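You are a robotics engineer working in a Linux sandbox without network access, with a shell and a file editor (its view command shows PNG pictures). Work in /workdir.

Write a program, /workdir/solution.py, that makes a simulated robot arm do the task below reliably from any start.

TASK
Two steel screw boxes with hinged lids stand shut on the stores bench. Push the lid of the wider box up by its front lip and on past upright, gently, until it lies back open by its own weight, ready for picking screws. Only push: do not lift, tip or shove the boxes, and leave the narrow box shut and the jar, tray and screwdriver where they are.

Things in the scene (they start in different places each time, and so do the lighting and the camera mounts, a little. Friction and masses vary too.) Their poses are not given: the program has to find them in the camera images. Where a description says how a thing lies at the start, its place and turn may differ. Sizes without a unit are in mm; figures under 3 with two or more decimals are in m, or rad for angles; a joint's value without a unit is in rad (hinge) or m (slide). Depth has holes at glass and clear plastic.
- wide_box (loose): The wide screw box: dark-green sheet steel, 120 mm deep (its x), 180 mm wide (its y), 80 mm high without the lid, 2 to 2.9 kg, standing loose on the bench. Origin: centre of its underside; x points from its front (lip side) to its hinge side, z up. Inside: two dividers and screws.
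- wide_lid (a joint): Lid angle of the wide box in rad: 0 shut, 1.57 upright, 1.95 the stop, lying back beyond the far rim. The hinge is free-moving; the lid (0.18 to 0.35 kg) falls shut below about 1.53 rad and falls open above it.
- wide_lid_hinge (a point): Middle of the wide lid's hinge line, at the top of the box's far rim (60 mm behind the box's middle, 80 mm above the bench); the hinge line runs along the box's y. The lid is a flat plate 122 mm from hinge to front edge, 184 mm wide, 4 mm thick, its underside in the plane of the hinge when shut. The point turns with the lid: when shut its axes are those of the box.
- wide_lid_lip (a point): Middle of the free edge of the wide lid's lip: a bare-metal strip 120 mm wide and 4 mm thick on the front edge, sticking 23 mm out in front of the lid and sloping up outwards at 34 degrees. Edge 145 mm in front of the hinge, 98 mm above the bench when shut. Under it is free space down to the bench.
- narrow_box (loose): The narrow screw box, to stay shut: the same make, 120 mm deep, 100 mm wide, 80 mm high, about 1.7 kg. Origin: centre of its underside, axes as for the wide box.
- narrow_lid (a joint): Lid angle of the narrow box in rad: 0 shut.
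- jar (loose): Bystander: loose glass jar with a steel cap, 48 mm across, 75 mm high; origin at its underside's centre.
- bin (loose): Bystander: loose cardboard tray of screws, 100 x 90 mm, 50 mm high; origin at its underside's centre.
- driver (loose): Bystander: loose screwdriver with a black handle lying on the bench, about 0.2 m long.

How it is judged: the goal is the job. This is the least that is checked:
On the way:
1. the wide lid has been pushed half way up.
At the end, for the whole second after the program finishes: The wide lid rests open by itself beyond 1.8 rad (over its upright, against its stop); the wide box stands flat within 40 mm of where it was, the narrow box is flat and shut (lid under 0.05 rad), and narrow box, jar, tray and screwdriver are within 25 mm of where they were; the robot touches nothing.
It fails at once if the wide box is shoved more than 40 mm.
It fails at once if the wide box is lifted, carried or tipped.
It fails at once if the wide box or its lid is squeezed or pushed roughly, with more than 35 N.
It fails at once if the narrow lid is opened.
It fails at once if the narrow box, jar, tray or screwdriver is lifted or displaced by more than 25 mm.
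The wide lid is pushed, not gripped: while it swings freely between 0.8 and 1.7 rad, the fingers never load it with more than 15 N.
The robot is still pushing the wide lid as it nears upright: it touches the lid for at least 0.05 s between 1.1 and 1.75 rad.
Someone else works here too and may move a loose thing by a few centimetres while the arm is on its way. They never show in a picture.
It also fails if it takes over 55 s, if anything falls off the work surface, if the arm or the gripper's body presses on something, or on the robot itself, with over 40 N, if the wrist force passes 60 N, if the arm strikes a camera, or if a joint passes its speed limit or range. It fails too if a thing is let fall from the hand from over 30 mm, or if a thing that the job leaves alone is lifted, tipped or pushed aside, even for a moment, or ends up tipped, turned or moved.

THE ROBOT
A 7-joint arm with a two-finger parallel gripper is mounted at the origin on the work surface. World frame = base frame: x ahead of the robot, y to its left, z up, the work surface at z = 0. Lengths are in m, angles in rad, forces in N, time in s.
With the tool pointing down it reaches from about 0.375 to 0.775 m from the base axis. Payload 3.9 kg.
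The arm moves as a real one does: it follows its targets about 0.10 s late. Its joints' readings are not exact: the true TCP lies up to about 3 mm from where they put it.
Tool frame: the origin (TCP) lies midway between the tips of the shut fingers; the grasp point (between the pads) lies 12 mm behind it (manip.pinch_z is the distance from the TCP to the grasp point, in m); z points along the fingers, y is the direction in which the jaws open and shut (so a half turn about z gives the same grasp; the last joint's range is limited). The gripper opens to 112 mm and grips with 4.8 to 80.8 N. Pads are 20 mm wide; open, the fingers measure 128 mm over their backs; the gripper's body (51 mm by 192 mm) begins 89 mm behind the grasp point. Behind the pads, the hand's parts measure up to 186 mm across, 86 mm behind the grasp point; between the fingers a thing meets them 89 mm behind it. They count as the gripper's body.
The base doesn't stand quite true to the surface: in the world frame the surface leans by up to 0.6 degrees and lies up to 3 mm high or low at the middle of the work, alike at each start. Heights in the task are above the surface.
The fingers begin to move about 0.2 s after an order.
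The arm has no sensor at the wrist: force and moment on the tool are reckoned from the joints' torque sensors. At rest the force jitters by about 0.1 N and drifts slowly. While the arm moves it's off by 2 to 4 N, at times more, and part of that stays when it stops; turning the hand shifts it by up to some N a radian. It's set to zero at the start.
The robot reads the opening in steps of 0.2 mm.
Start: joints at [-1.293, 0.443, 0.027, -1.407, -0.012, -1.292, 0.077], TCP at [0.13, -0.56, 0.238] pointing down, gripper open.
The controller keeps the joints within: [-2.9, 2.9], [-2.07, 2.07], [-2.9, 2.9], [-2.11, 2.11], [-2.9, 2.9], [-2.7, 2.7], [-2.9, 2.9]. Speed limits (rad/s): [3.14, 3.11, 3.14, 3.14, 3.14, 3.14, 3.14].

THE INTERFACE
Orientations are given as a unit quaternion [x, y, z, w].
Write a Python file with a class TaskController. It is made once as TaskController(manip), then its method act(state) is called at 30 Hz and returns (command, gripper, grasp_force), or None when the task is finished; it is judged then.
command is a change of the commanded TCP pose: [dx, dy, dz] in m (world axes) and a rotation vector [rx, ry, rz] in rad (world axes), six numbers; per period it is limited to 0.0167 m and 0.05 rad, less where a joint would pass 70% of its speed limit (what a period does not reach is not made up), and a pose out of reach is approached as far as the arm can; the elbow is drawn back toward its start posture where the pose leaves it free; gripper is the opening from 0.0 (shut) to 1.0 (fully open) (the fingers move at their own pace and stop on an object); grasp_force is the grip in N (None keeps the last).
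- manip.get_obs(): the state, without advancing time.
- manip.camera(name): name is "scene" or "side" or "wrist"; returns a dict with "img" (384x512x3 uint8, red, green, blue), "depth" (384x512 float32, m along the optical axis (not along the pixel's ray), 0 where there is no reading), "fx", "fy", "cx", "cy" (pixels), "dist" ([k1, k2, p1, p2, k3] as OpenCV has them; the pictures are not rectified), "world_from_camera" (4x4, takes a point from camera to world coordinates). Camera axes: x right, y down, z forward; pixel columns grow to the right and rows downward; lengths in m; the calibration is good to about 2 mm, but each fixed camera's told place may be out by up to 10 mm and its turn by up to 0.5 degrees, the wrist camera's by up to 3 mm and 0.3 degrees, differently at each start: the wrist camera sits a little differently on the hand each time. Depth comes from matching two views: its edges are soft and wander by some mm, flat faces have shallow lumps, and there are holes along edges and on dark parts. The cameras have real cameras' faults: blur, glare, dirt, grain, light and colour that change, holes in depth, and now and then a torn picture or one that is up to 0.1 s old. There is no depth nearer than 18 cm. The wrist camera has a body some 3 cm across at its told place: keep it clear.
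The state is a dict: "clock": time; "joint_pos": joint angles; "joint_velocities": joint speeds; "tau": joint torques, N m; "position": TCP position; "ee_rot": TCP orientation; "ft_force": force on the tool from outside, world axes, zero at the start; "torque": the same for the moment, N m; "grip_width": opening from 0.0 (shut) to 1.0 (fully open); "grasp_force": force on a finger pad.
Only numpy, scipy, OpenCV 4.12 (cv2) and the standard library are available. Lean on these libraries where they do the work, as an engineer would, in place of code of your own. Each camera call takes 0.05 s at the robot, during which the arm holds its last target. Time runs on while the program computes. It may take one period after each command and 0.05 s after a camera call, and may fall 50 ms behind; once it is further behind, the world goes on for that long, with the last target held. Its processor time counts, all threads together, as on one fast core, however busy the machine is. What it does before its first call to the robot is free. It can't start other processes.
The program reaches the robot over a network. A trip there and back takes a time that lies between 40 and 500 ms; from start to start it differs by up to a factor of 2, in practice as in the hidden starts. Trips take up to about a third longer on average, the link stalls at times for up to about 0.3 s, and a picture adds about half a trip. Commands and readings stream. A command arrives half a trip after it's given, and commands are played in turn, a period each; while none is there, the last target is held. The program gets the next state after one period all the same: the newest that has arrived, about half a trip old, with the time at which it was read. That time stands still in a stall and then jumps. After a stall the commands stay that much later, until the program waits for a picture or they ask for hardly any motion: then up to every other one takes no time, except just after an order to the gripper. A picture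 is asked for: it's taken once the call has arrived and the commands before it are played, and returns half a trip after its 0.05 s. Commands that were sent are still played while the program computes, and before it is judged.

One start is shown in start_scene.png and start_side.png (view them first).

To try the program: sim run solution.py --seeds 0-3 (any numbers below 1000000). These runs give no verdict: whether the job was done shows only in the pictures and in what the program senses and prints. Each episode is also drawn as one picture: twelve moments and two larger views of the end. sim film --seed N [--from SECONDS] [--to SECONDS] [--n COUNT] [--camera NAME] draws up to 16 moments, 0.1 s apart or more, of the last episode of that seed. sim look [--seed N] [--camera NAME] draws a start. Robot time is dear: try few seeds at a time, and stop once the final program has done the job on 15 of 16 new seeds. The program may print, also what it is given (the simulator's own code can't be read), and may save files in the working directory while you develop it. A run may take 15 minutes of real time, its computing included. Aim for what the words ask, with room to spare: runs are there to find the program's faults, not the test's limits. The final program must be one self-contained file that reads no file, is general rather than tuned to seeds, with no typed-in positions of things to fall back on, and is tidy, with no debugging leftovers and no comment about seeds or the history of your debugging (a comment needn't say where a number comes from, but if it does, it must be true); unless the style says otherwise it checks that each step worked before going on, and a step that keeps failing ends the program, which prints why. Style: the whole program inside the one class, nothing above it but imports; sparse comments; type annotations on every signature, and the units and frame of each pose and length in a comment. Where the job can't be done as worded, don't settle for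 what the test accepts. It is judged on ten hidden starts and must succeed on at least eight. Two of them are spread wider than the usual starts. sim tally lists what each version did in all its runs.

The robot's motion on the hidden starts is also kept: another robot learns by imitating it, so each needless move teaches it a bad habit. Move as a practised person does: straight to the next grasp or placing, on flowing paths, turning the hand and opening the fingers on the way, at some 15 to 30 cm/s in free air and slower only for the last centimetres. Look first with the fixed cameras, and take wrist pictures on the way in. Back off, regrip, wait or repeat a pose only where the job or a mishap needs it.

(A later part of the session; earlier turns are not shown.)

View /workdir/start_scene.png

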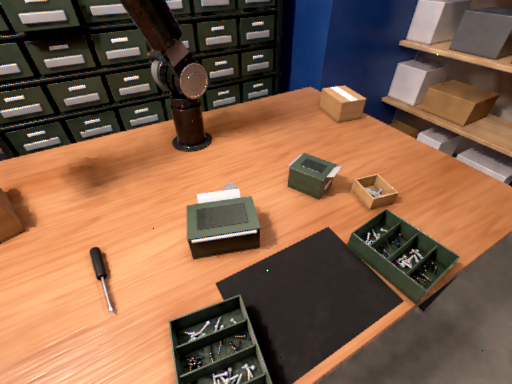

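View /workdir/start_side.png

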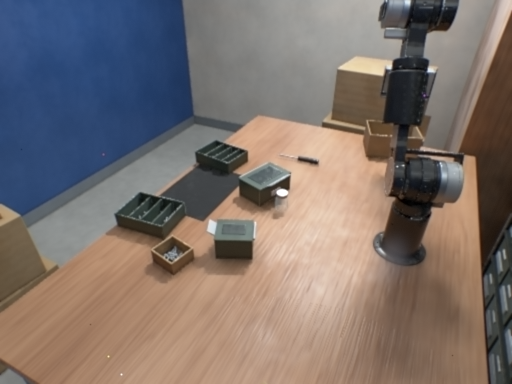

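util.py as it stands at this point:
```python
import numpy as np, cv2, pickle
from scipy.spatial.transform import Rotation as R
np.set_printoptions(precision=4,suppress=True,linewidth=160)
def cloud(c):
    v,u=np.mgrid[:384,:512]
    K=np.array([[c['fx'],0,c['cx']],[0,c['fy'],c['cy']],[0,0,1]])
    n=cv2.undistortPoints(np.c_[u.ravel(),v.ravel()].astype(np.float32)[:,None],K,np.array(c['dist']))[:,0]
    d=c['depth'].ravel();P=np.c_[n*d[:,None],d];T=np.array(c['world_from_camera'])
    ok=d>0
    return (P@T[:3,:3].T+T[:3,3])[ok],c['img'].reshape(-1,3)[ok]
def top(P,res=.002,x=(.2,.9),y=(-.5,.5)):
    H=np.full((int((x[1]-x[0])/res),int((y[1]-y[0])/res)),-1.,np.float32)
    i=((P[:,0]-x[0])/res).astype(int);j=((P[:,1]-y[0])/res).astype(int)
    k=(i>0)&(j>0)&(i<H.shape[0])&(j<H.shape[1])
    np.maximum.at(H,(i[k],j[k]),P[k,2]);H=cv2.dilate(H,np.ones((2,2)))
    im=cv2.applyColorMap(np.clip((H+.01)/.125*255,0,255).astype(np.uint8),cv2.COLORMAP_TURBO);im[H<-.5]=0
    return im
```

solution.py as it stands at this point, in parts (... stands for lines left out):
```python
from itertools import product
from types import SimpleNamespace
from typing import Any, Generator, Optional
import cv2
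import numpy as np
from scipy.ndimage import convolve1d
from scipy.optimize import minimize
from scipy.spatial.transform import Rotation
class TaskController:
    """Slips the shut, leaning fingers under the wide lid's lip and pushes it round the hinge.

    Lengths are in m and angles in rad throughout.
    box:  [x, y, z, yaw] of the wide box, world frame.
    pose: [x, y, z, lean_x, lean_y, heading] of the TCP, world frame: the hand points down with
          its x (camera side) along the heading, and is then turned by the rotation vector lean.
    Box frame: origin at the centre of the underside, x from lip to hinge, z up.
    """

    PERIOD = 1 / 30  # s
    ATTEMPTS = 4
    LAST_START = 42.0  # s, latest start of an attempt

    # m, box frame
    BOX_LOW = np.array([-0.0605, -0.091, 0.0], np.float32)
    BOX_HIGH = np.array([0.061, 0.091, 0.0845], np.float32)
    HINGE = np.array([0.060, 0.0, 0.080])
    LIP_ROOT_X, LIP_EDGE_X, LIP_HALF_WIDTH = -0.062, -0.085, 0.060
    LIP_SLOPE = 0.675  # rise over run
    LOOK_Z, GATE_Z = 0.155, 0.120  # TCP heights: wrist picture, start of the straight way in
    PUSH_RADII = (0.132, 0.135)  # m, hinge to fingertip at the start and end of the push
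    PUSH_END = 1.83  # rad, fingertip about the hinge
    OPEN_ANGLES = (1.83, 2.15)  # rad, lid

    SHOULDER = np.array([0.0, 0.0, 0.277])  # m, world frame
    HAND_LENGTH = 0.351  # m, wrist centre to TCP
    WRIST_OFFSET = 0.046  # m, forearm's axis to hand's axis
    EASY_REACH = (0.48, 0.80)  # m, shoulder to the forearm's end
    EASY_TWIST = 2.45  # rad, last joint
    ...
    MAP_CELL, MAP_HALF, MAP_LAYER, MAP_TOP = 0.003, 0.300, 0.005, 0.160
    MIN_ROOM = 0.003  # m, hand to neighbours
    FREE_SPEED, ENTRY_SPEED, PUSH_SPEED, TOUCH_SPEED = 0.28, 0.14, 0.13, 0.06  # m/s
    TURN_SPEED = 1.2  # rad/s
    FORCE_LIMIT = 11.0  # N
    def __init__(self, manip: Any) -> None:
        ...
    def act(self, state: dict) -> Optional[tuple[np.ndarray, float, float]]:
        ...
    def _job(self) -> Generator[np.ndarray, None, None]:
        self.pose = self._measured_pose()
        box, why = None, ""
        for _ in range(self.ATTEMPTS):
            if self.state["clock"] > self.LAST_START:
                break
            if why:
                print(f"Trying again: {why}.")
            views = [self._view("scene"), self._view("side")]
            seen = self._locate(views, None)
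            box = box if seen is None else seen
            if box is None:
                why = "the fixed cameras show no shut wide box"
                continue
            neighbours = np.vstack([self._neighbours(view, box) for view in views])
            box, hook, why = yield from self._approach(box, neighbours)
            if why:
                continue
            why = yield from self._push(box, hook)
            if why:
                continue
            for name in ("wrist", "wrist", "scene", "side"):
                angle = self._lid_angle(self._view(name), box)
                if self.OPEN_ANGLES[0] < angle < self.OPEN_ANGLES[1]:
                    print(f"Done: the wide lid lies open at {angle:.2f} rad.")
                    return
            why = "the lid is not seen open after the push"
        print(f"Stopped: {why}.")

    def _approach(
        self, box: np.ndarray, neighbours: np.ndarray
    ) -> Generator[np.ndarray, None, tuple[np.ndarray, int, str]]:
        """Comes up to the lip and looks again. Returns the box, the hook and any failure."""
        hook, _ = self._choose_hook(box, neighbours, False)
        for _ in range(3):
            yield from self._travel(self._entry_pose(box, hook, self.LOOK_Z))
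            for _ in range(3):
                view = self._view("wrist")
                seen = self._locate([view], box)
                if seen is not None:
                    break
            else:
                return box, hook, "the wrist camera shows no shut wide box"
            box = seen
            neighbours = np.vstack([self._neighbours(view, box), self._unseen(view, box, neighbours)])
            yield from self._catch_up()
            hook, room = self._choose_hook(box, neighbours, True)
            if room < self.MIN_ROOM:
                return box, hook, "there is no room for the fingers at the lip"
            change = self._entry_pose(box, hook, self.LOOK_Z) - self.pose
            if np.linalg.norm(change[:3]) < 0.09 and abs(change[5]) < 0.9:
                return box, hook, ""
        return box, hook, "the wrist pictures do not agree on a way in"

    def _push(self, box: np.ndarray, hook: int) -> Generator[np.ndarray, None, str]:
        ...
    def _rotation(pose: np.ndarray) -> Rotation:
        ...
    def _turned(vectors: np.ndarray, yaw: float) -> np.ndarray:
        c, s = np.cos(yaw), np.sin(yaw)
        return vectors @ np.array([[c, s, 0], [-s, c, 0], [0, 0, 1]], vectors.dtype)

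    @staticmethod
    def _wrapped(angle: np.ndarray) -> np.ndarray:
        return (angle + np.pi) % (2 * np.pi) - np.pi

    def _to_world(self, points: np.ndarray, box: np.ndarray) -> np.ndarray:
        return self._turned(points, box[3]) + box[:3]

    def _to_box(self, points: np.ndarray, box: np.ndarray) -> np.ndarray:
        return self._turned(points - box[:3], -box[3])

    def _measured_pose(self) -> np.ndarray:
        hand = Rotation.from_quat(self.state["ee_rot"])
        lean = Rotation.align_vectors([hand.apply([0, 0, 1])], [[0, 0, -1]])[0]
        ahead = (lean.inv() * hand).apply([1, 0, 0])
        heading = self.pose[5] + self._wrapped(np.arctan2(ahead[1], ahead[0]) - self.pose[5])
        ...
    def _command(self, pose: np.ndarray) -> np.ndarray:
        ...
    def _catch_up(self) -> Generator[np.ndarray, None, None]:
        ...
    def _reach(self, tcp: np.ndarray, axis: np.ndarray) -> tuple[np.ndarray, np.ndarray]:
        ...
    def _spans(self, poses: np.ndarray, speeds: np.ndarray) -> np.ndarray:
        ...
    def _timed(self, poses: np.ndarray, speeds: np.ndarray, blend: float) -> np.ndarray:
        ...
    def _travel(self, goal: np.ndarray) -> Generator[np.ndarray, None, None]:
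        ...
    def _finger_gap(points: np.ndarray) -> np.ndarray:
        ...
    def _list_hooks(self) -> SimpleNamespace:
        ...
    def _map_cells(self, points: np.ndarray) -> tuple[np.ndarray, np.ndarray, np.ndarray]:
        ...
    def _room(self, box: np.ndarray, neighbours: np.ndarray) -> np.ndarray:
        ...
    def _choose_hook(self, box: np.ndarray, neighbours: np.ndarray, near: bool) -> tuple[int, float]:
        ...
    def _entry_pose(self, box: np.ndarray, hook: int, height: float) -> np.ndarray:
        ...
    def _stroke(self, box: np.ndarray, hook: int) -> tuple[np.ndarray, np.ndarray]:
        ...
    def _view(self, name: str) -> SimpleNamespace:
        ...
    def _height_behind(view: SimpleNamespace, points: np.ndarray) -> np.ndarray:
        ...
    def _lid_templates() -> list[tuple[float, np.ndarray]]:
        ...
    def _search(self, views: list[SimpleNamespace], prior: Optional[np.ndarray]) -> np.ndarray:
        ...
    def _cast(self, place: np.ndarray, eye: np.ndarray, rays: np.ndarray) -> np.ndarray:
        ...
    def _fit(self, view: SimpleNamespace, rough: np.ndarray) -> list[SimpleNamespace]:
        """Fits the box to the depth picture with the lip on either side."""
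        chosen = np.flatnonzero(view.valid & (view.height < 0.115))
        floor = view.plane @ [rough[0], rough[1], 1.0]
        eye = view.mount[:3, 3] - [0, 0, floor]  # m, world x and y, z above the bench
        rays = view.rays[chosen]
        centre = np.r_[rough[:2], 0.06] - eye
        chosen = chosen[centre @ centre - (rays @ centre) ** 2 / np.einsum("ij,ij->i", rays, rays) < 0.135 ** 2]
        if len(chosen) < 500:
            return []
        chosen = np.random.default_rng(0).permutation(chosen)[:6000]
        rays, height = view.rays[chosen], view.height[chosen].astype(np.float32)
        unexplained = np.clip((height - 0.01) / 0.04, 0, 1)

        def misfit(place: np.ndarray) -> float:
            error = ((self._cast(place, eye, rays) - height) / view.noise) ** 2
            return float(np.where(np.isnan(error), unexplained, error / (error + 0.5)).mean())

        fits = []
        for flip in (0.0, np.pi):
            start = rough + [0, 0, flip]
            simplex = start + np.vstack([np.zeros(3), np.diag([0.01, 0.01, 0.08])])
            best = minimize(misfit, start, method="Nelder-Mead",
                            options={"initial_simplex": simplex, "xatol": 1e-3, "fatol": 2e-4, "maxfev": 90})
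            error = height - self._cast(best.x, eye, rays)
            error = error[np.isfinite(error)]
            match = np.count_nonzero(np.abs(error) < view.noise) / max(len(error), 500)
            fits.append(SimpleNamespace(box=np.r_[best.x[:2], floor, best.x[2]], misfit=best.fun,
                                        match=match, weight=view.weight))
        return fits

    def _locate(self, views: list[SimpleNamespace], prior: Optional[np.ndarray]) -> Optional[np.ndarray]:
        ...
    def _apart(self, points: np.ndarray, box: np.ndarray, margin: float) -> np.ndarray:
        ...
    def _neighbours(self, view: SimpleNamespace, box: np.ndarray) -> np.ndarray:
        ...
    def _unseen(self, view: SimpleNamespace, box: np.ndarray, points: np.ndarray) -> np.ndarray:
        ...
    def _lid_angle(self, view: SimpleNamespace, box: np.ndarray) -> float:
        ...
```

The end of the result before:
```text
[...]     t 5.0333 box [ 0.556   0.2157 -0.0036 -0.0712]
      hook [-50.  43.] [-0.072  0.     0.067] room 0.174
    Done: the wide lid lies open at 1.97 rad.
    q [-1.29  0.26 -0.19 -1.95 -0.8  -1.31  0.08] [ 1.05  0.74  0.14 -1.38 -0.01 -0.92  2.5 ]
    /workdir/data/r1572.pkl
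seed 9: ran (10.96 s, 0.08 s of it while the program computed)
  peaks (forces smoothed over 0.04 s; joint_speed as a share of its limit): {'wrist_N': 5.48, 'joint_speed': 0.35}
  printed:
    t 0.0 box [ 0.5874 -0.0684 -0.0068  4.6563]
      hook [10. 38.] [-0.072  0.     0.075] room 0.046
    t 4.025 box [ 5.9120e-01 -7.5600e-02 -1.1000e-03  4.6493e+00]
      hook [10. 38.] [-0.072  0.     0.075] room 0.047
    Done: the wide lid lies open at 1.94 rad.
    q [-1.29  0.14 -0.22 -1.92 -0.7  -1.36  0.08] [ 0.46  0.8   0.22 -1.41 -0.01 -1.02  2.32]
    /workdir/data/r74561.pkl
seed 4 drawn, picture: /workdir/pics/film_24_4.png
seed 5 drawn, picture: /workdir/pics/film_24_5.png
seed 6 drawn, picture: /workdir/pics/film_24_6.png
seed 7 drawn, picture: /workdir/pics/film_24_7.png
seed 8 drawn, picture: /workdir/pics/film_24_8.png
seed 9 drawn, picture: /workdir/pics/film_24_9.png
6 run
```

```bash
cd /workdir; python3 - <<'E'
from util import *
I=[]
for n in(94540,40834,76089,93021,24720,83231,243,64183,1572,74561):
    S=[s[2] for s in pickle.load(open(f'data/r{n}.pkl','rb'))[1] if s[0]=='scene'];a,b=[cv2.equalizeHist(cv2.cvtColor(s['img'],cv2.COLOR_RGB2GRAY)[120:,30:430]) for s in(S[0],S[-1])];I.append(np.dstack([a,a,b]))
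cv2.imwrite('m.png',np.vstack([np.hstack(I[:5]),np.hstack(I[5:])]))
E
mk(){ cat solution.py wrap.txt > $1; cat >> $1; }
mk t_side.py <<'E'
B2=TaskController
class TaskController(B2):
    def __init__(s,m):
        super().__init__(m); s.hooks.cost+=10*(abs(s.hooks.heading)<1.35)
    def _locate(s,v,p):
        b=super()._locate(v,p)
        return b+[.03,-.03,0,.15] if len(v)==2 and b is not None else b
    def _neighbours(s,v,b):
        return super()._neighbours(v,b-[.03,-.03,0,.15] if v.noise>.01 else b)
E
mk t_miss.py <<'E'
B2=TaskController
class TaskController(B2):
    n=0
    def _stroke(s,b,h):
        s.n+=1; d={1:-.03,2:.025}.get(s.n,0)
        return super()._stroke(b+[d*np.cos(b[3]),d*np.sin(b[3]),0,0],h)
E
sim run t_side.py --seeds 0; sim run t_side.py --seeds 3; sim run t_miss.py --seeds 7
```

View /workdir/m.png

```text
seed 0: ran (11.68 s, 0.09 s of it while the program computed)
  peaks (forces smoothed over 0.04 s; joint_speed as a share of its limit): {'wrist_N': 1.95, 'joint_speed': 0.34}
  printed:
    t 0.0 box [0.516  0.1999 0.0054 0.0135]
      hook [-80.  43.] [-0.072  0.045  0.068] room 0.157
    t 4.6667 box [ 0.5169  0.2036 -0.0039  0.0019]
      hook [-80.  43.] [-0.072  0.045  0.068] room 0.141
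    Done: the wide lid lies open at 1.95 rad.
    q [-1.29  0.16 -0.08 -1.96 -0.66 -1.72  0.08] [ 0.95  0.91  0.28 -0.97 -0.01 -1.02  2.65]
    /workdir/data/r94540.pkl
seed 0 drawn, picture: /workdir/pics/film_25_0.png
1 run
seed 3: ran (10.99 s, 0.09 s of it while the program computed)
  peaks (forces smoothed over 0.04 s; joint_speed as a share of its limit): {'wrist_N': 3.92, 'joint_speed': 0.35}
  printed:
    t 0.0 box [ 5.3530e-01 -9.9400e-02 -1.2000e-03  3.4781e+00]
      hook [80. 33.] [-0.072 -0.045  0.061] room 0.049
    t 3.8417 box [ 5.3550e-01 -1.0140e-01  2.4000e-03  3.5002e+00]
      hook [80. 33.] [-0.072 -0.045  0.061] room 0.034
    Done: the wide lid lies open at 1.95 rad.
    q [-1.29  0.14 -0.23 -2.   -0.73 -1.29  0.08] [ 0.51  0.73  0.21 -1.41 -0.01 -0.94  2.22]
    /workdir/data/r93021.pkl
seed 3 drawn, picture: /workdir/pics/film_26_3.png
1 run
seed 7: stopped at 11.90 s: the force at the wrist passed 60 N (11.9 s, 0.18 s of it while the program computed)
  peaks (forces smoothed over 0.04 s; joint_speed as a share of its limit): {'wrist_N': 63.77, 'joint_speed': 0.36}
  printed:
    t 0.0 box [ 0.5664 -0.0227  0.004   0.7984]
      hook [ 0. 38.] [-0.072 -0.015  0.076] room 0.129
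    t 2.9917 box [ 0.5647 -0.0306 -0.0019  0.8324]
      hook [ 0. 38.] [-0.072  0.     0.076] room 0.119
    Trying again: the lid is not seen open after the push.
    t 7.7583 box [ 0.5661 -0.0235  0.004   0.8036]
      hook [ 0. 38.] [-0.072 -0.015  0.076] room 0.132
    t 10.35 box [ 0.5643 -0.0307 -0.0019  0.8333]
      hook [ 0. 38.] [-0.072  0.     0.076] room 0.117
seed 7 drawn, picture: /workdir/pics/film_27_7.png
1 run
```

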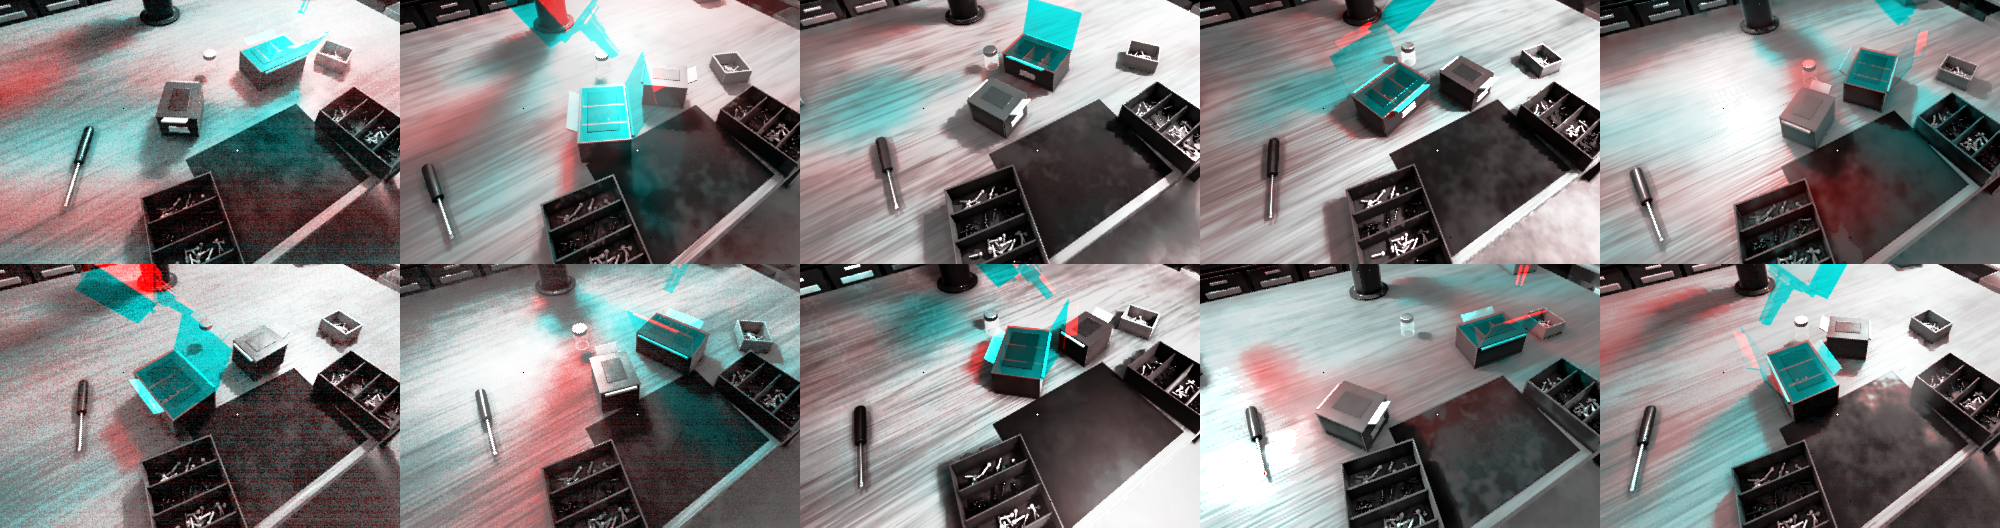

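```bash
cd /workdir; python3 - <<'E'
s=open('solution.py').read()
def rep(a,b):
    global s
    assert s.count(a)==1,a
    s=s.replace(a,b)
rep("0.155, 0.120","0.132, 0.118")
rep('''            neighbours = np.vstack([self._neighbours(view, box) for view in views])
''','''            box[2] = np.clip(box[2], -0.003, 0.003)  # m: the bench is truer than the fixed cameras
            neighbours = np.vstack([self._neighbours(view, box) for view in views])
''')
rep('''        neighbours = np.vstack([self._neighbours(view, box), self._unseen''','''        neighbours = np.vstack([self._neighbours(view, box), self._unseen''')
rep('''    Box frame: origin''','''    neighbours: points on the other things on the bench, world frame.
    hook: the index of one way of placing the fingers under the lip.
    Box frame: origin''')
rep('''    def _to_world(self, points: np.ndarray, box: np.ndarray) -> np.ndarray:
''','''    def _to_world(self, points: np.ndarray, box: np.ndarray) -> np.ndarray:
        """Points (m) from the box frame to the world frame."""
''')
rep('''    def _to_box(self, points: np.ndarray, box: np.ndarray) -> np.ndarray:
''','''    def _to_box(self, points: np.ndarray, box: np.ndarray) -> np.ndarray:
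        """Points (m) from the world frame to the box frame."""
''')
rep('"""Fits the box to the depth picture with the lip on either side."""','"""Fits the box from a rough [x, y, yaw] (m, rad, world frame), with the lip on either side."""')
open('solution.py','w').write(s)
E
OMP_NUM_THREADS=1 python3 kin.py; sed -n 1,140p solution.py; sim run solution.py --seeds 100-107
```

```text
x y yaw head tilt y z same T q4min q4max q6max q7 speed err cam
[  0.421  -0.27   -3.13  -90.     38.     -0.045   0.061   0.      2.2    -2.11   -1.409  -1.29    1.582   0.201   0.      0.307]
[ 0.659  0.269  3.132 90.    48.     0.045  0.076  1.     4.7   -1.409 -0.56  -0.338  2.77   0.514  0.016  0.655]
[  0.556   0.02    0.119 -20.     43.      0.      0.074   1.      3.433  -1.927  -1.342  -0.997   2.267   0.352   0.      0.524]
3
[[  0.461   0.228   0.551 -90.     48.      0.045   0.069   1.      4.567  -2.11   -1.368  -0.866   2.71    0.398   0.016   0.54 ]
 [  0.441   0.201  -0.512 -30.     43.      0.      0.075   1.      4.567  -2.105  -1.409  -0.881   2.667   0.373   0.      0.532]
 [  0.421   0.236   0.311 -80.     43.      0.045   0.068   1.      4.6    -2.11   -1.38   -0.907   2.74    0.371   0.009   0.549]]
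(array([ 0., 10., 20., 30., 40., 50., 60., 70., 80., 90.]), array([ 30,  42, 101,  64,  43,  31,  13,  24,  28,  24]))
from itertools import product
from types import SimpleNamespace
from typing import Any, Generator, Optional

import cv2
import numpy as np
from scipy.ndimage import convolve1d
from scipy.optimize import minimize
from scipy.spatial.transform import Rotation


class TaskController:
    """Slips the shut, leaning fingers under the wide lid's lip and pushes it round the hinge.

    Lengths are in m and angles in rad throughout.
    box:  [x, y, z, yaw] of the wide box, world frame.
    pose: [x, y, z, lean_x, lean_y, heading] of the TCP, world frame: the hand points down with
          its x (camera side) along the heading, and is then turned by the rotation vector lean.
    neighbours: points on the other things on the bench, world frame.
    hook: the index of one way of placing the fingers under the lip.
    Box frame: origin at the centre of the underside, x from lip to hinge, z up.
    """

    PERIOD = 1 / 30  # s
    ATTEMPTS = 4
    LAST_START = 42.0  # s, latest start of an attempt

    # m, box frame
    BOX_LOW = np.array([-0.0605, -0.091, 0.0], np.float32)
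    BOX_HIGH = np.array([0.061, 0.091, 0.0845], np.float32)
    HINGE = np.array([0.060, 0.0, 0.080])
    LIP_ROOT_X, LIP_EDGE_X, LIP_HALF_WIDTH = -0.062, -0.085, 0.060
    LIP_SLOPE = 0.675  # rise over run
    LOOK_Z, GATE_Z = 0.132, 0.118  # TCP heights: wrist picture, start of the straight way in
    PUSH_RADII = (0.132, 0.135)  # m, hinge to fingertip at the start and end of the push
    PUSH_END = 1.83  # rad, fingertip about the hinge
    OPEN_ANGLES = (1.83, 2.15)  # rad, lid

    SHOULDER = np.array([0.0, 0.0, 0.277])  # m, world frame
    HAND_LENGTH = 0.351  # m, wrist centre to TCP
    WRIST_OFFSET = 0.046  # m, forearm's axis to hand's axis
    EASY_REACH = (0.48, 0.80)  # m, shoulder to the forearm's end
    EASY_TWIST = 2.45  # rad, last joint

    # m, box frame: the grid on which the room beside the neighbours is mapped
    MAP_CELL, MAP_HALF, MAP_LAYER, MAP_TOP = 0.003, 0.300, 0.005, 0.160
    MIN_ROOM = 0.003  # m, hand to neighbours

    FREE_SPEED, ENTRY_SPEED, PUSH_SPEED, TOUCH_SPEED = 0.28, 0.14, 0.13, 0.06  # m/s
    TURN_SPEED = 1.2  # rad/s
    FORCE_LIMIT = 11.0  # N

    def __init__(self, manip: Any) -> None:
        cv2.setNumThreads(1)
        self.manip = manip
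        self.hooks = self._list_hooks()
        self.templates = self._lid_templates()
        self.rays: dict[str, np.ndarray] = {}
        self.state: dict = {}
        self.pose = np.zeros(6)  # commanded pose
        self.steps = self._job()

    def act(self, state: dict) -> Optional[tuple[np.ndarray, float, float]]:
        self.state = state
        command = next(self.steps, None)
        return None if command is None else (command, 0.0, 10.0)

    # ---------------------------------------------------------------- the job

    def _job(self) -> Generator[np.ndarray, None, None]:
        self.pose = self._measured_pose()
        box, why = None, ""
        for _ in range(self.ATTEMPTS):
            if self.state["clock"] > self.LAST_START:
                break
            if why:
                print(f"Trying again: {why}.")
            views = [self._view("scene"), self._view("side")]
            seen = self._locate(views, None)
            box = box if seen is None else seen
            if box is None:
                why = "the fixed cameras show no shut wide box"
                continue
            box[2] = np.clip(box[2], -0.003, 0.003)  # m: the bench is truer than the fixed cameras
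            neighbours = np.vstack([self._neighbours(view, box) for view in views])
            box, hook, why = yield from self._approach(box, neighbours)
            if why:
                continue
            why = yield from self._push(box, hook)
            if why:
                continue
            for name in ("wrist", "wrist", "scene", "side"):
                angle = self._lid_angle(self._view(name), box)
                if self.OPEN_ANGLES[0] < angle < self.OPEN_ANGLES[1]:
                    print(f"Done: the wide lid lies open at {angle:.2f} rad.")
                    return
            why = "the lid is not seen open after the push"
        print(f"Stopped: {why}.")

    def _approach(
        self, box: np.ndarray, neighbours: np.ndarray
    ) -> Generator[np.ndarray, None, tuple[np.ndarray, int, str]]:
        """Comes up to the lip and looks again. Returns the box, the hook and any failure."""
        hook, _ = self._choose_hook(box, neighbours, False)
        for _ in range(3):
            yield from self._travel(self._entry_pose(box, hook, self.LOOK_Z))
            for _ in range(3):
                view = self._view("wrist")
                seen = self._locate([view], box)
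                if seen is not None:
                    break
            else:
                return box, hook, "the wrist camera shows no shut wide box"
            box = seen
            neighbours = np.vstack([self._neighbours(view, box), self._unseen(view, box, neighbours)])
            yield from self._catch_up()
            hook, room = self._choose_hook(box, neighbours, True)
            if room < self.MIN_ROOM:
                return box, hook, "there is no room for the fingers at the lip"
            change = self._entry_pose(box, hook, self.LOOK_Z) - self.pose
            if np.linalg.norm(change[:3]) < 0.09 and abs(change[5]) < 0.9:
                return box, hook, ""
        return box, hook, "the wrist pictures do not agree on a way in"

    def _push(self, box: np.ndarray, hook: int) -> Generator[np.ndarray, None, str]:
        """Goes in, up, over and away in one stroke. Returns any failure."""
        path = self._timed(*self._stroke(box, hook), 0.35)
        rest_force = np.array(self.state["ft_force"])
        strikes = 0
        for i, pose in enumerate(path):
            yield self._command(pose)
            force = np.linalg.norm(self.state["ft_force"] - rest_force)
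            off_path = np.linalg.norm(path[: i + 1, :3] - self.state["position"], axis=1).min()  # m
            strikes = strikes + 1 if force > self.FORCE_LIMIT or off_path > 0.015 else 0
            if strikes >= 2:
                # Retracing the stroke also lets a raised lid down softly.
                for back in path[i::-1]:
                    yield self._command(back)
                return f"the push was blocked ({force:.0f} N, {1000 * off_path:.0f} mm off its path)"
        return ""
seed 100: ran (10.78 s, 0.1 s of it while the program computed)
  peaks (forces smoothed over 0.04 s; joint_speed as a share of its limit): {'wrist_N': 5.45, 'joint_speed': 0.35}
  printed:
    Done: the wide lid lies open at 1.94 rad.
seed 101: ran (9.74 s, 0.1 s of it while the program computed)
  peaks (forces smoothed over 0.04 s; joint_speed as a share of its limit): {'wrist_N': 2.77, 'joint_speed': 0.29}
  printed:
    Done: the wide lid lies open at 1.97 rad.
seed 102: ran (10.51 s, 0.11 s of it while the program computed)
  peaks (forces smoothed over 0.04 s; joint_speed as a share of its limit): {'wrist_N': 2.94, 'joint_speed': 0.25}
  printed:
    Done: the wide lid lies open at 1.96 rad.
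seed 103: ran (10.19 s, 0.1 s of it while the program computed)
  peaks (forces smoothed over 0.04 s; joint_speed as a share of its limit): {'wrist_N': 3.04, 'joint_speed': 0.41}
  printed:
    Done: the wide lid lies open at 1.95 rad.
seed 104: ran (9.64 s, 0.11 s of it while the program computed)
  peaks (forces smoothed over 0.04 s; joint_speed as a share of its limit): {'wrist_N': 1.94, 'joint_speed': 0.29}
  printed:
    Done: the wide lid lies open at 1.96 rad.
seed 105: ran (11.18 s, 0.11 s of it while the program computed)
  peaks (forces smoothed over 0.04 s; joint_speed as a share of its limit): {'wrist_N': 2.99, 'joint_speed': 0.35}
  printed:
    Done: the wide lid lies open at 1.97 rad.
seed 106: ran (10.33 s, 0.1 s of it while the program computed)
  peaks (forces smoothed over 0.04 s; joint_speed as a share of its limit): {'wrist_N': 3.99, 'joint_speed': 0.41}
  printed:
    Done: the wide lid lies open at 1.94 rad.
seed 107: ran (9.85 s, 0.09 s of it while the program computed)
  peaks (forces smoothed over 0.04 s; joint_speed as a share of its limit): {'wrist_N': 2.35, 'joint_speed': 0.33}
  printed:
    Done: the wide lid lies open at 1.94 rad.
seed 100 drawn, picture: /workdir/pics/film_35_100.png
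seed 101 drawn, picture: /workdir/pics/film_35_101.png
seed 102 drawn, picture: /workdir/pics/film_35_102.png
seed 103 drawn, picture: /workdir/pics/film_35_103.png
seed 104 drawn, picture: /workdir/pics/film_35_104.png
seed 105 drawn, picture: /workdir/pics/film_35_105.png
seed 106 drawn, picture: /workdir/pics/film_35_106.png
seed 107 drawn, picture: /workdir/pics/film_35_107.png
8 run
```

```bash
cd /workdir; sim run solution.py --seeds 108-115; python3 - <<'E'
import cv2,glob,numpy as np
I=[]
for s in range(100,116):
    f=cv2.imread(glob.glob(f'pics/film_*_{s}.png')[0]);a,b=[cv2.cvtColor(x,cv2.COLOR_BGR2GRAY) for x in(f[:225,:300],f[450:675,900:])]
    I.append(np.hstack([cv2.resize(np.dstack([a,a,b]),(500,375)),cv2.resize(f[675:,600:],(500,375))]));cv2.putText(I[-1],str(s),(5,365),0,1,(0,255,255),2)
for k in(0,1): cv2.imwrite(f'f{k}.png',np.vstack([np.hstack(I[8*k+i:8*k+i+2]) for i in range(0,8,2)]))
E
```

View /workdir/f0.png

View /workdir/f1.png

```text
seed 108: ran (11.08 s, 0.11 s of it while the program computed)
  peaks (forces smoothed over 0.04 s; joint_speed as a share of its limit): {'wrist_N': 6.91, 'joint_speed': 0.3}
  printed:
    Done: the wide lid lies open at 1.95 rad.
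seed 109: ran (10.12 s, 0.11 s of it while the program computed)
  peaks (forces smoothed over 0.04 s; joint_speed as a share of its limit): {'wrist_N': 4.04, 'joint_speed': 0.39}
  printed:
    Done: the wide lid lies open at 1.95 rad.
seed 110: ran (10.39 s, 0.1 s of it while the program computed)
  peaks (forces smoothed over 0.04 s; joint_speed as a share of its limit): {'wrist_N': 4.55, 'joint_speed': 0.28}
  printed:
    Done: the wide lid lies open at 1.97 rad.
seed 111: ran (11.28 s, 0.11 s of it while the program computed)
  peaks (forces smoothed over 0.04 s; joint_speed as a share of its limit): {'wrist_N': 5.19, 'joint_speed': 0.33}
  printed:
    Done: the wide lid lies open at 1.93 rad.
seed 112: ran (11.07 s, 0.11 s of it while the program computed)
  peaks (forces smoothed over 0.04 s; joint_speed as a share of its limit): {'wrist_N': 5.22, 'joint_speed': 0.34}
  printed:
    Done: the wide lid lies open at 1.93 rad.
seed 113: ran (9.94 s, 0.11 s of it while the program computed)
  peaks (forces smoothed over 0.04 s; joint_speed as a share of its limit): {'wrist_N': 2.41, 'joint_speed': 0.25}
  printed:
    Done: the wide lid lies open at 1.95 rad.
seed 114: ran (9.52 s, 0.09 s of it while the program computed)
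  peaks (forces smoothed over 0.04 s; joint_speed as a share of its limit): {'wrist_N': 4.94, 'joint_speed': 0.29}
  printed:
    Done: the wide lid lies open at 1.95 rad.
seed 115: ran (10.11 s, 0.1 s of it while the program computed)
  peaks (forces smoothed over 0.04 s; joint_speed as a share of its limit): {'wrist_N': 5.88, 'joint_speed': 0.46}
  printed:
    Done: the wide lid lies open at 1.94 rad.
seed 108 drawn, picture: /workdir/pics/film_43_108.png
seed 109 drawn, picture: /workdir/pics/film_43_109.png
seed 110 drawn, picture: /workdir/pics/film_43_110.png
seed 111 drawn, picture: /workdir/pics/film_43_111.png
seed 112 drawn, picture: /workdir/pics/film_43_112.png
seed 113 drawn, picture: /workdir/pics/film_43_113.png
seed 114 drawn, picture: /workdir/pics/film_43_114.png
seed 115 drawn, picture: /workdir/pics/film_43_115.png
8 run
```

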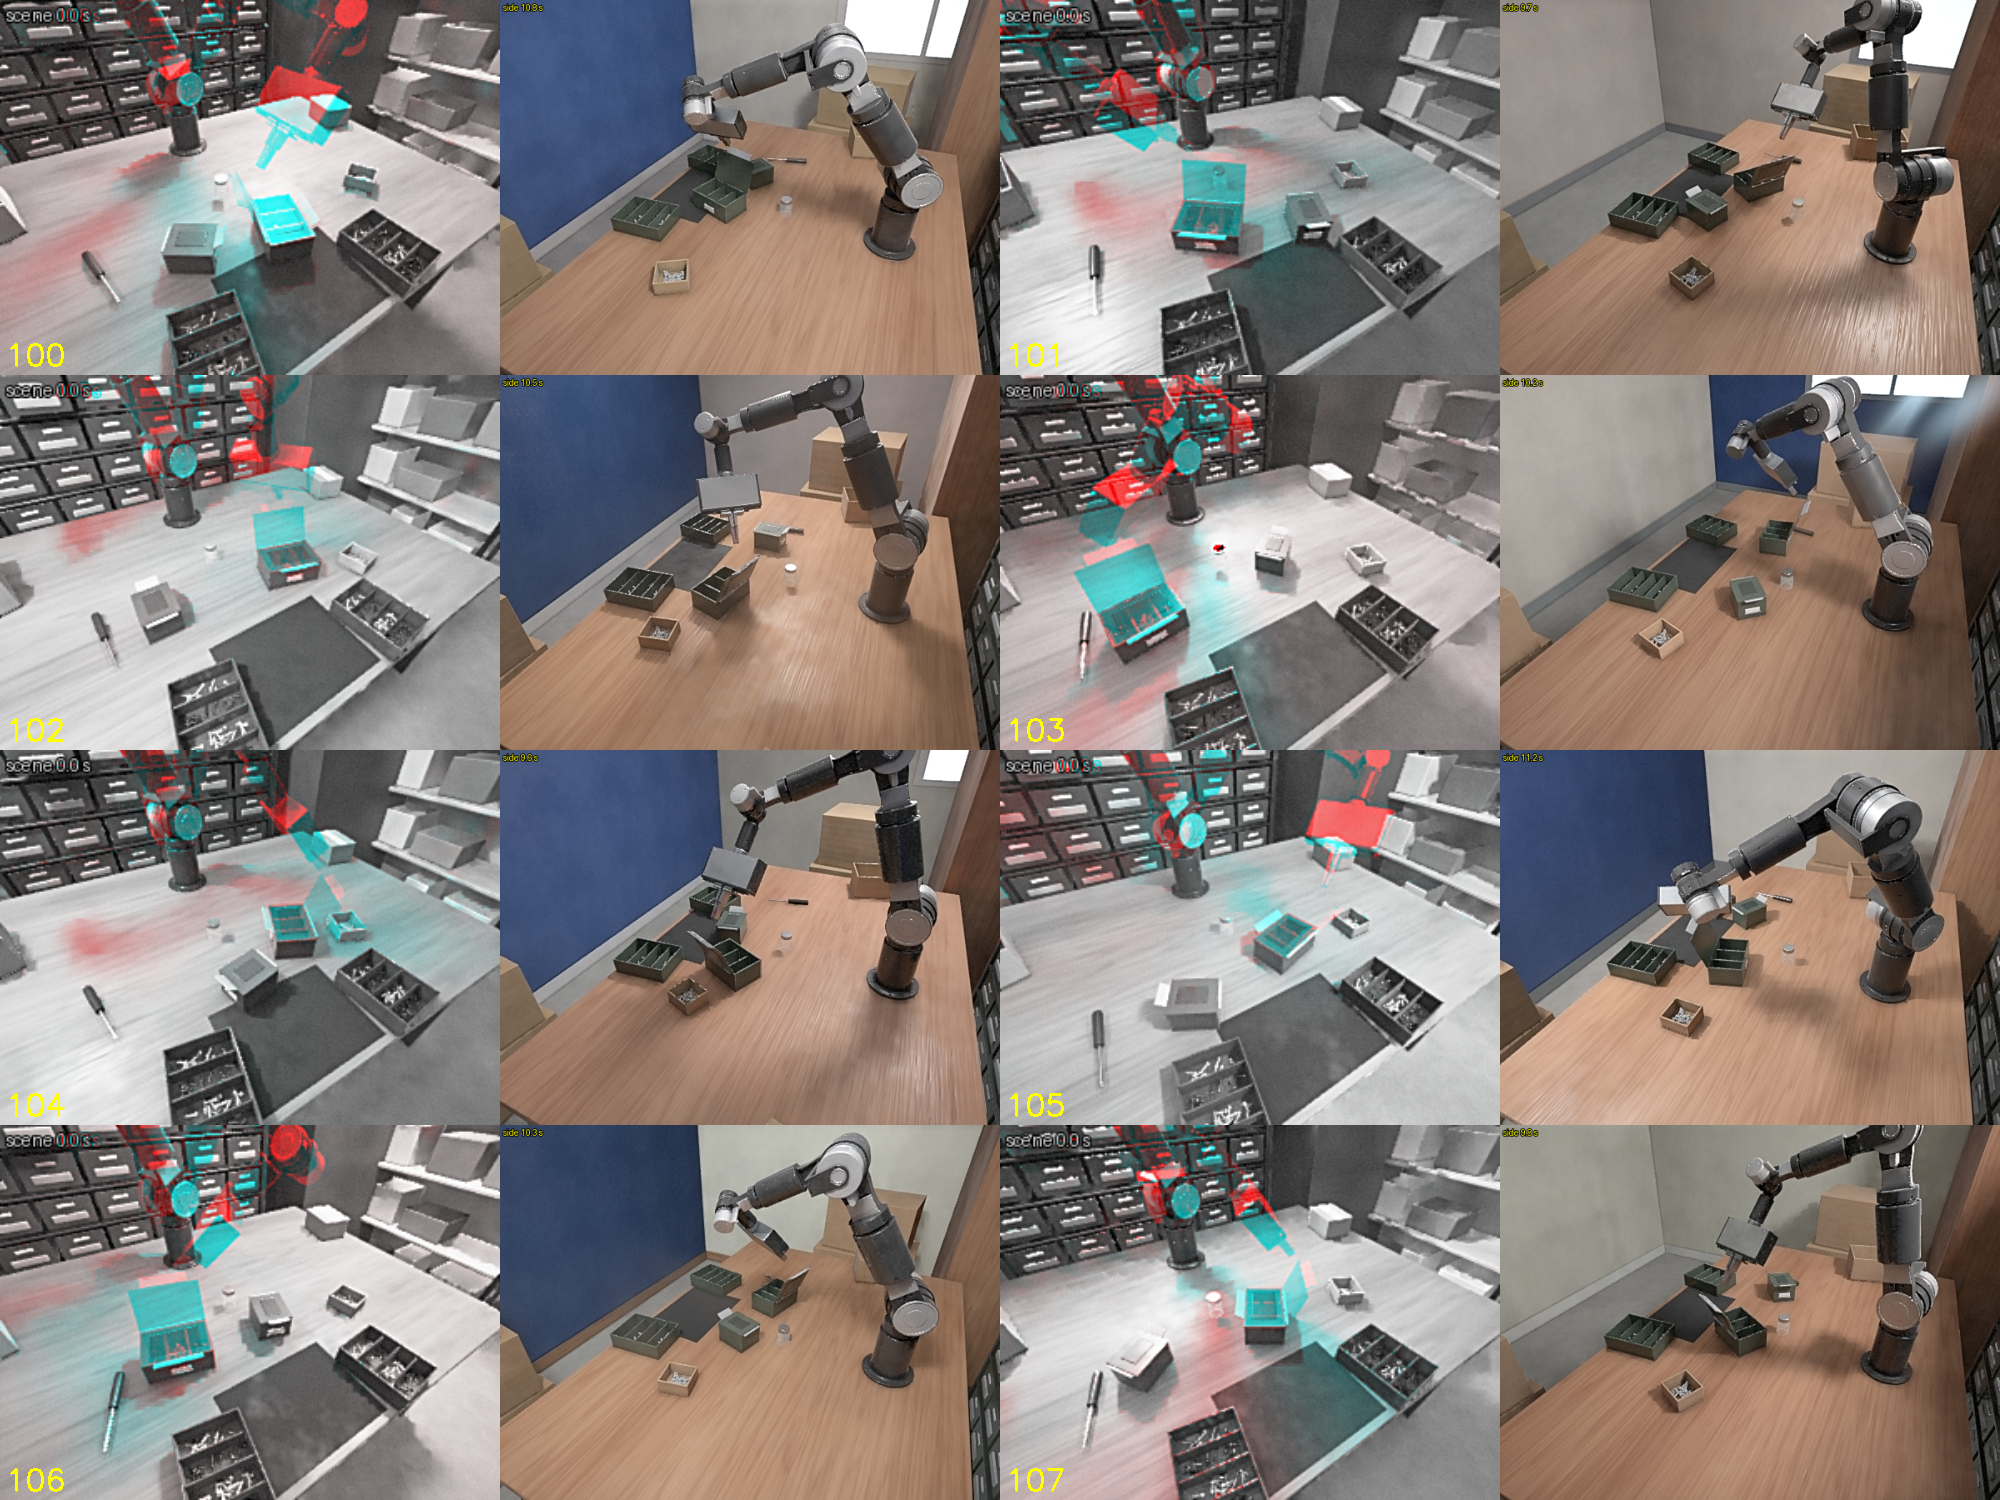

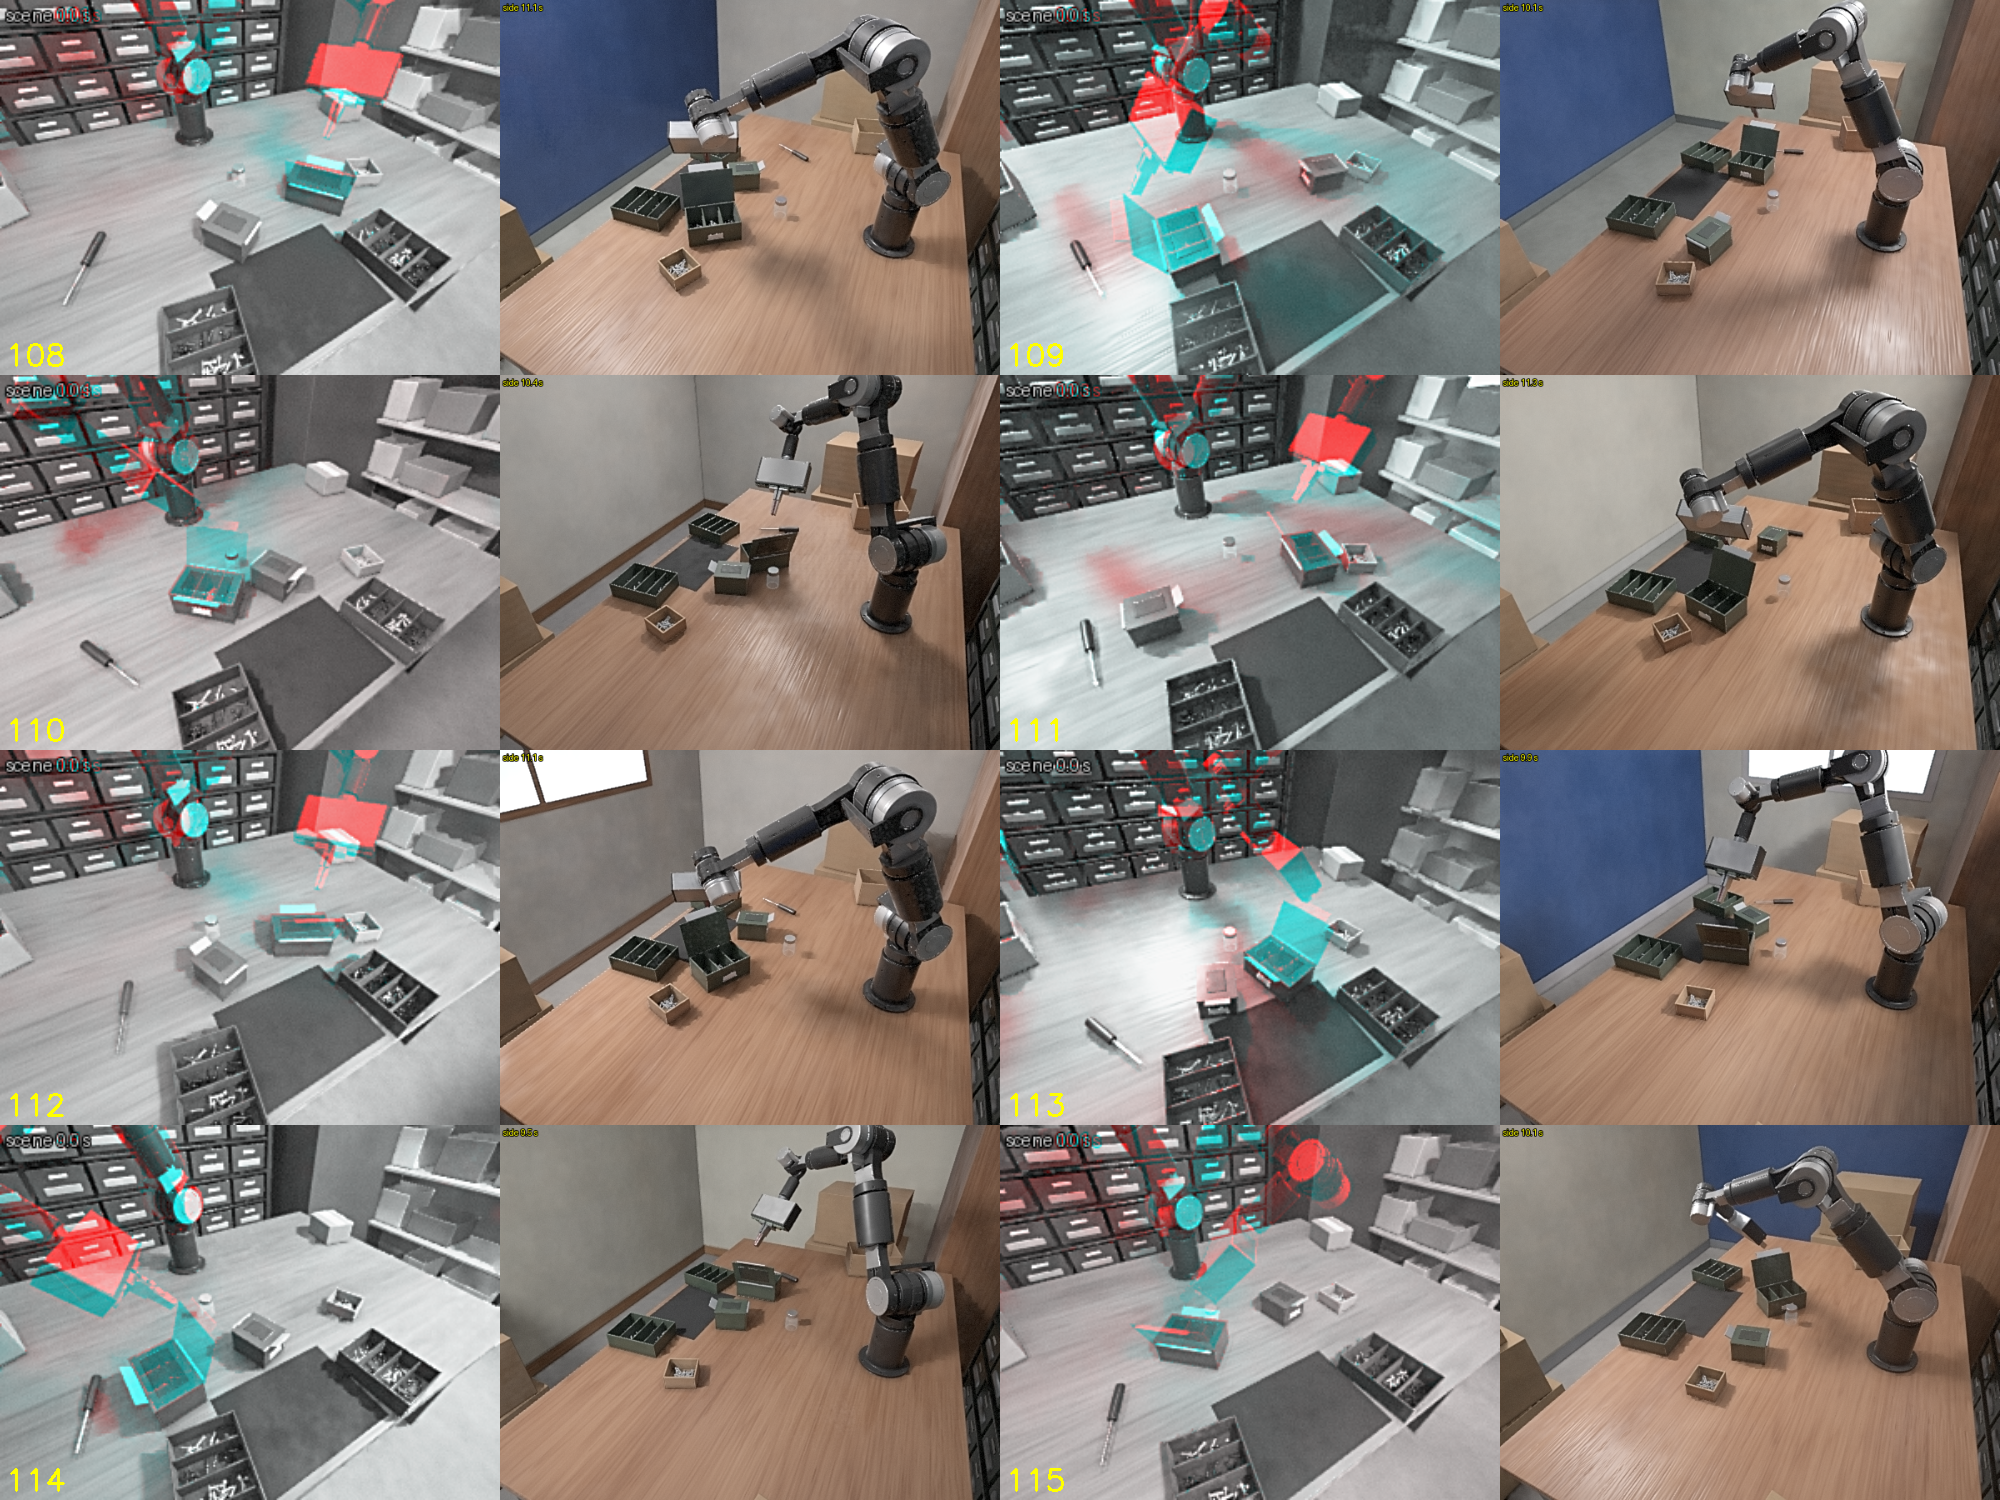

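```bash
cd /workdir; sim tally; grep -nE "open\(|pickle|seed|lambda" solution.py; rm -f t_side.py t_miss.py dev.py
```

```text
version 1, probe0.py: 12 runs, on seeds 0-11; peak wrist force 0 N, highest fall 0 mm, largest shift of a thing to be left alone 0 mm
version 2, probe1.py: 1 runs, on seeds 3; peak wrist force 1 N, highest fall 0 mm, largest shift of a thing to be left alone 0 mm
version 3, dev.py: 4 runs, on seeds 0-3; peak wrist force 6 N, highest fall 0 mm, largest shift of a thing to be left alone 1 mm
version 4, dev.py: 7 runs, on seeds 0,4-9; peak wrist force 6 N, highest fall 0 mm, largest shift of a thing to be left alone 1 mm
version 5, t_side.py: 2 runs, on seeds 0,3; peak wrist force 4 N, highest fall 0 mm, largest shift of a thing to be left alone 1 mm
version 6, t_miss.py: 1 runs, on seeds 7; peak wrist force 64 N, highest fall 0 mm, largest shift of a thing to be left alone 8 mm
version 7, solution.py as it stands: 16 runs, on seeds 100-115; peak wrist force 7 N, highest fall 0 mm, largest shift of a thing to be left alone 3 mm
```

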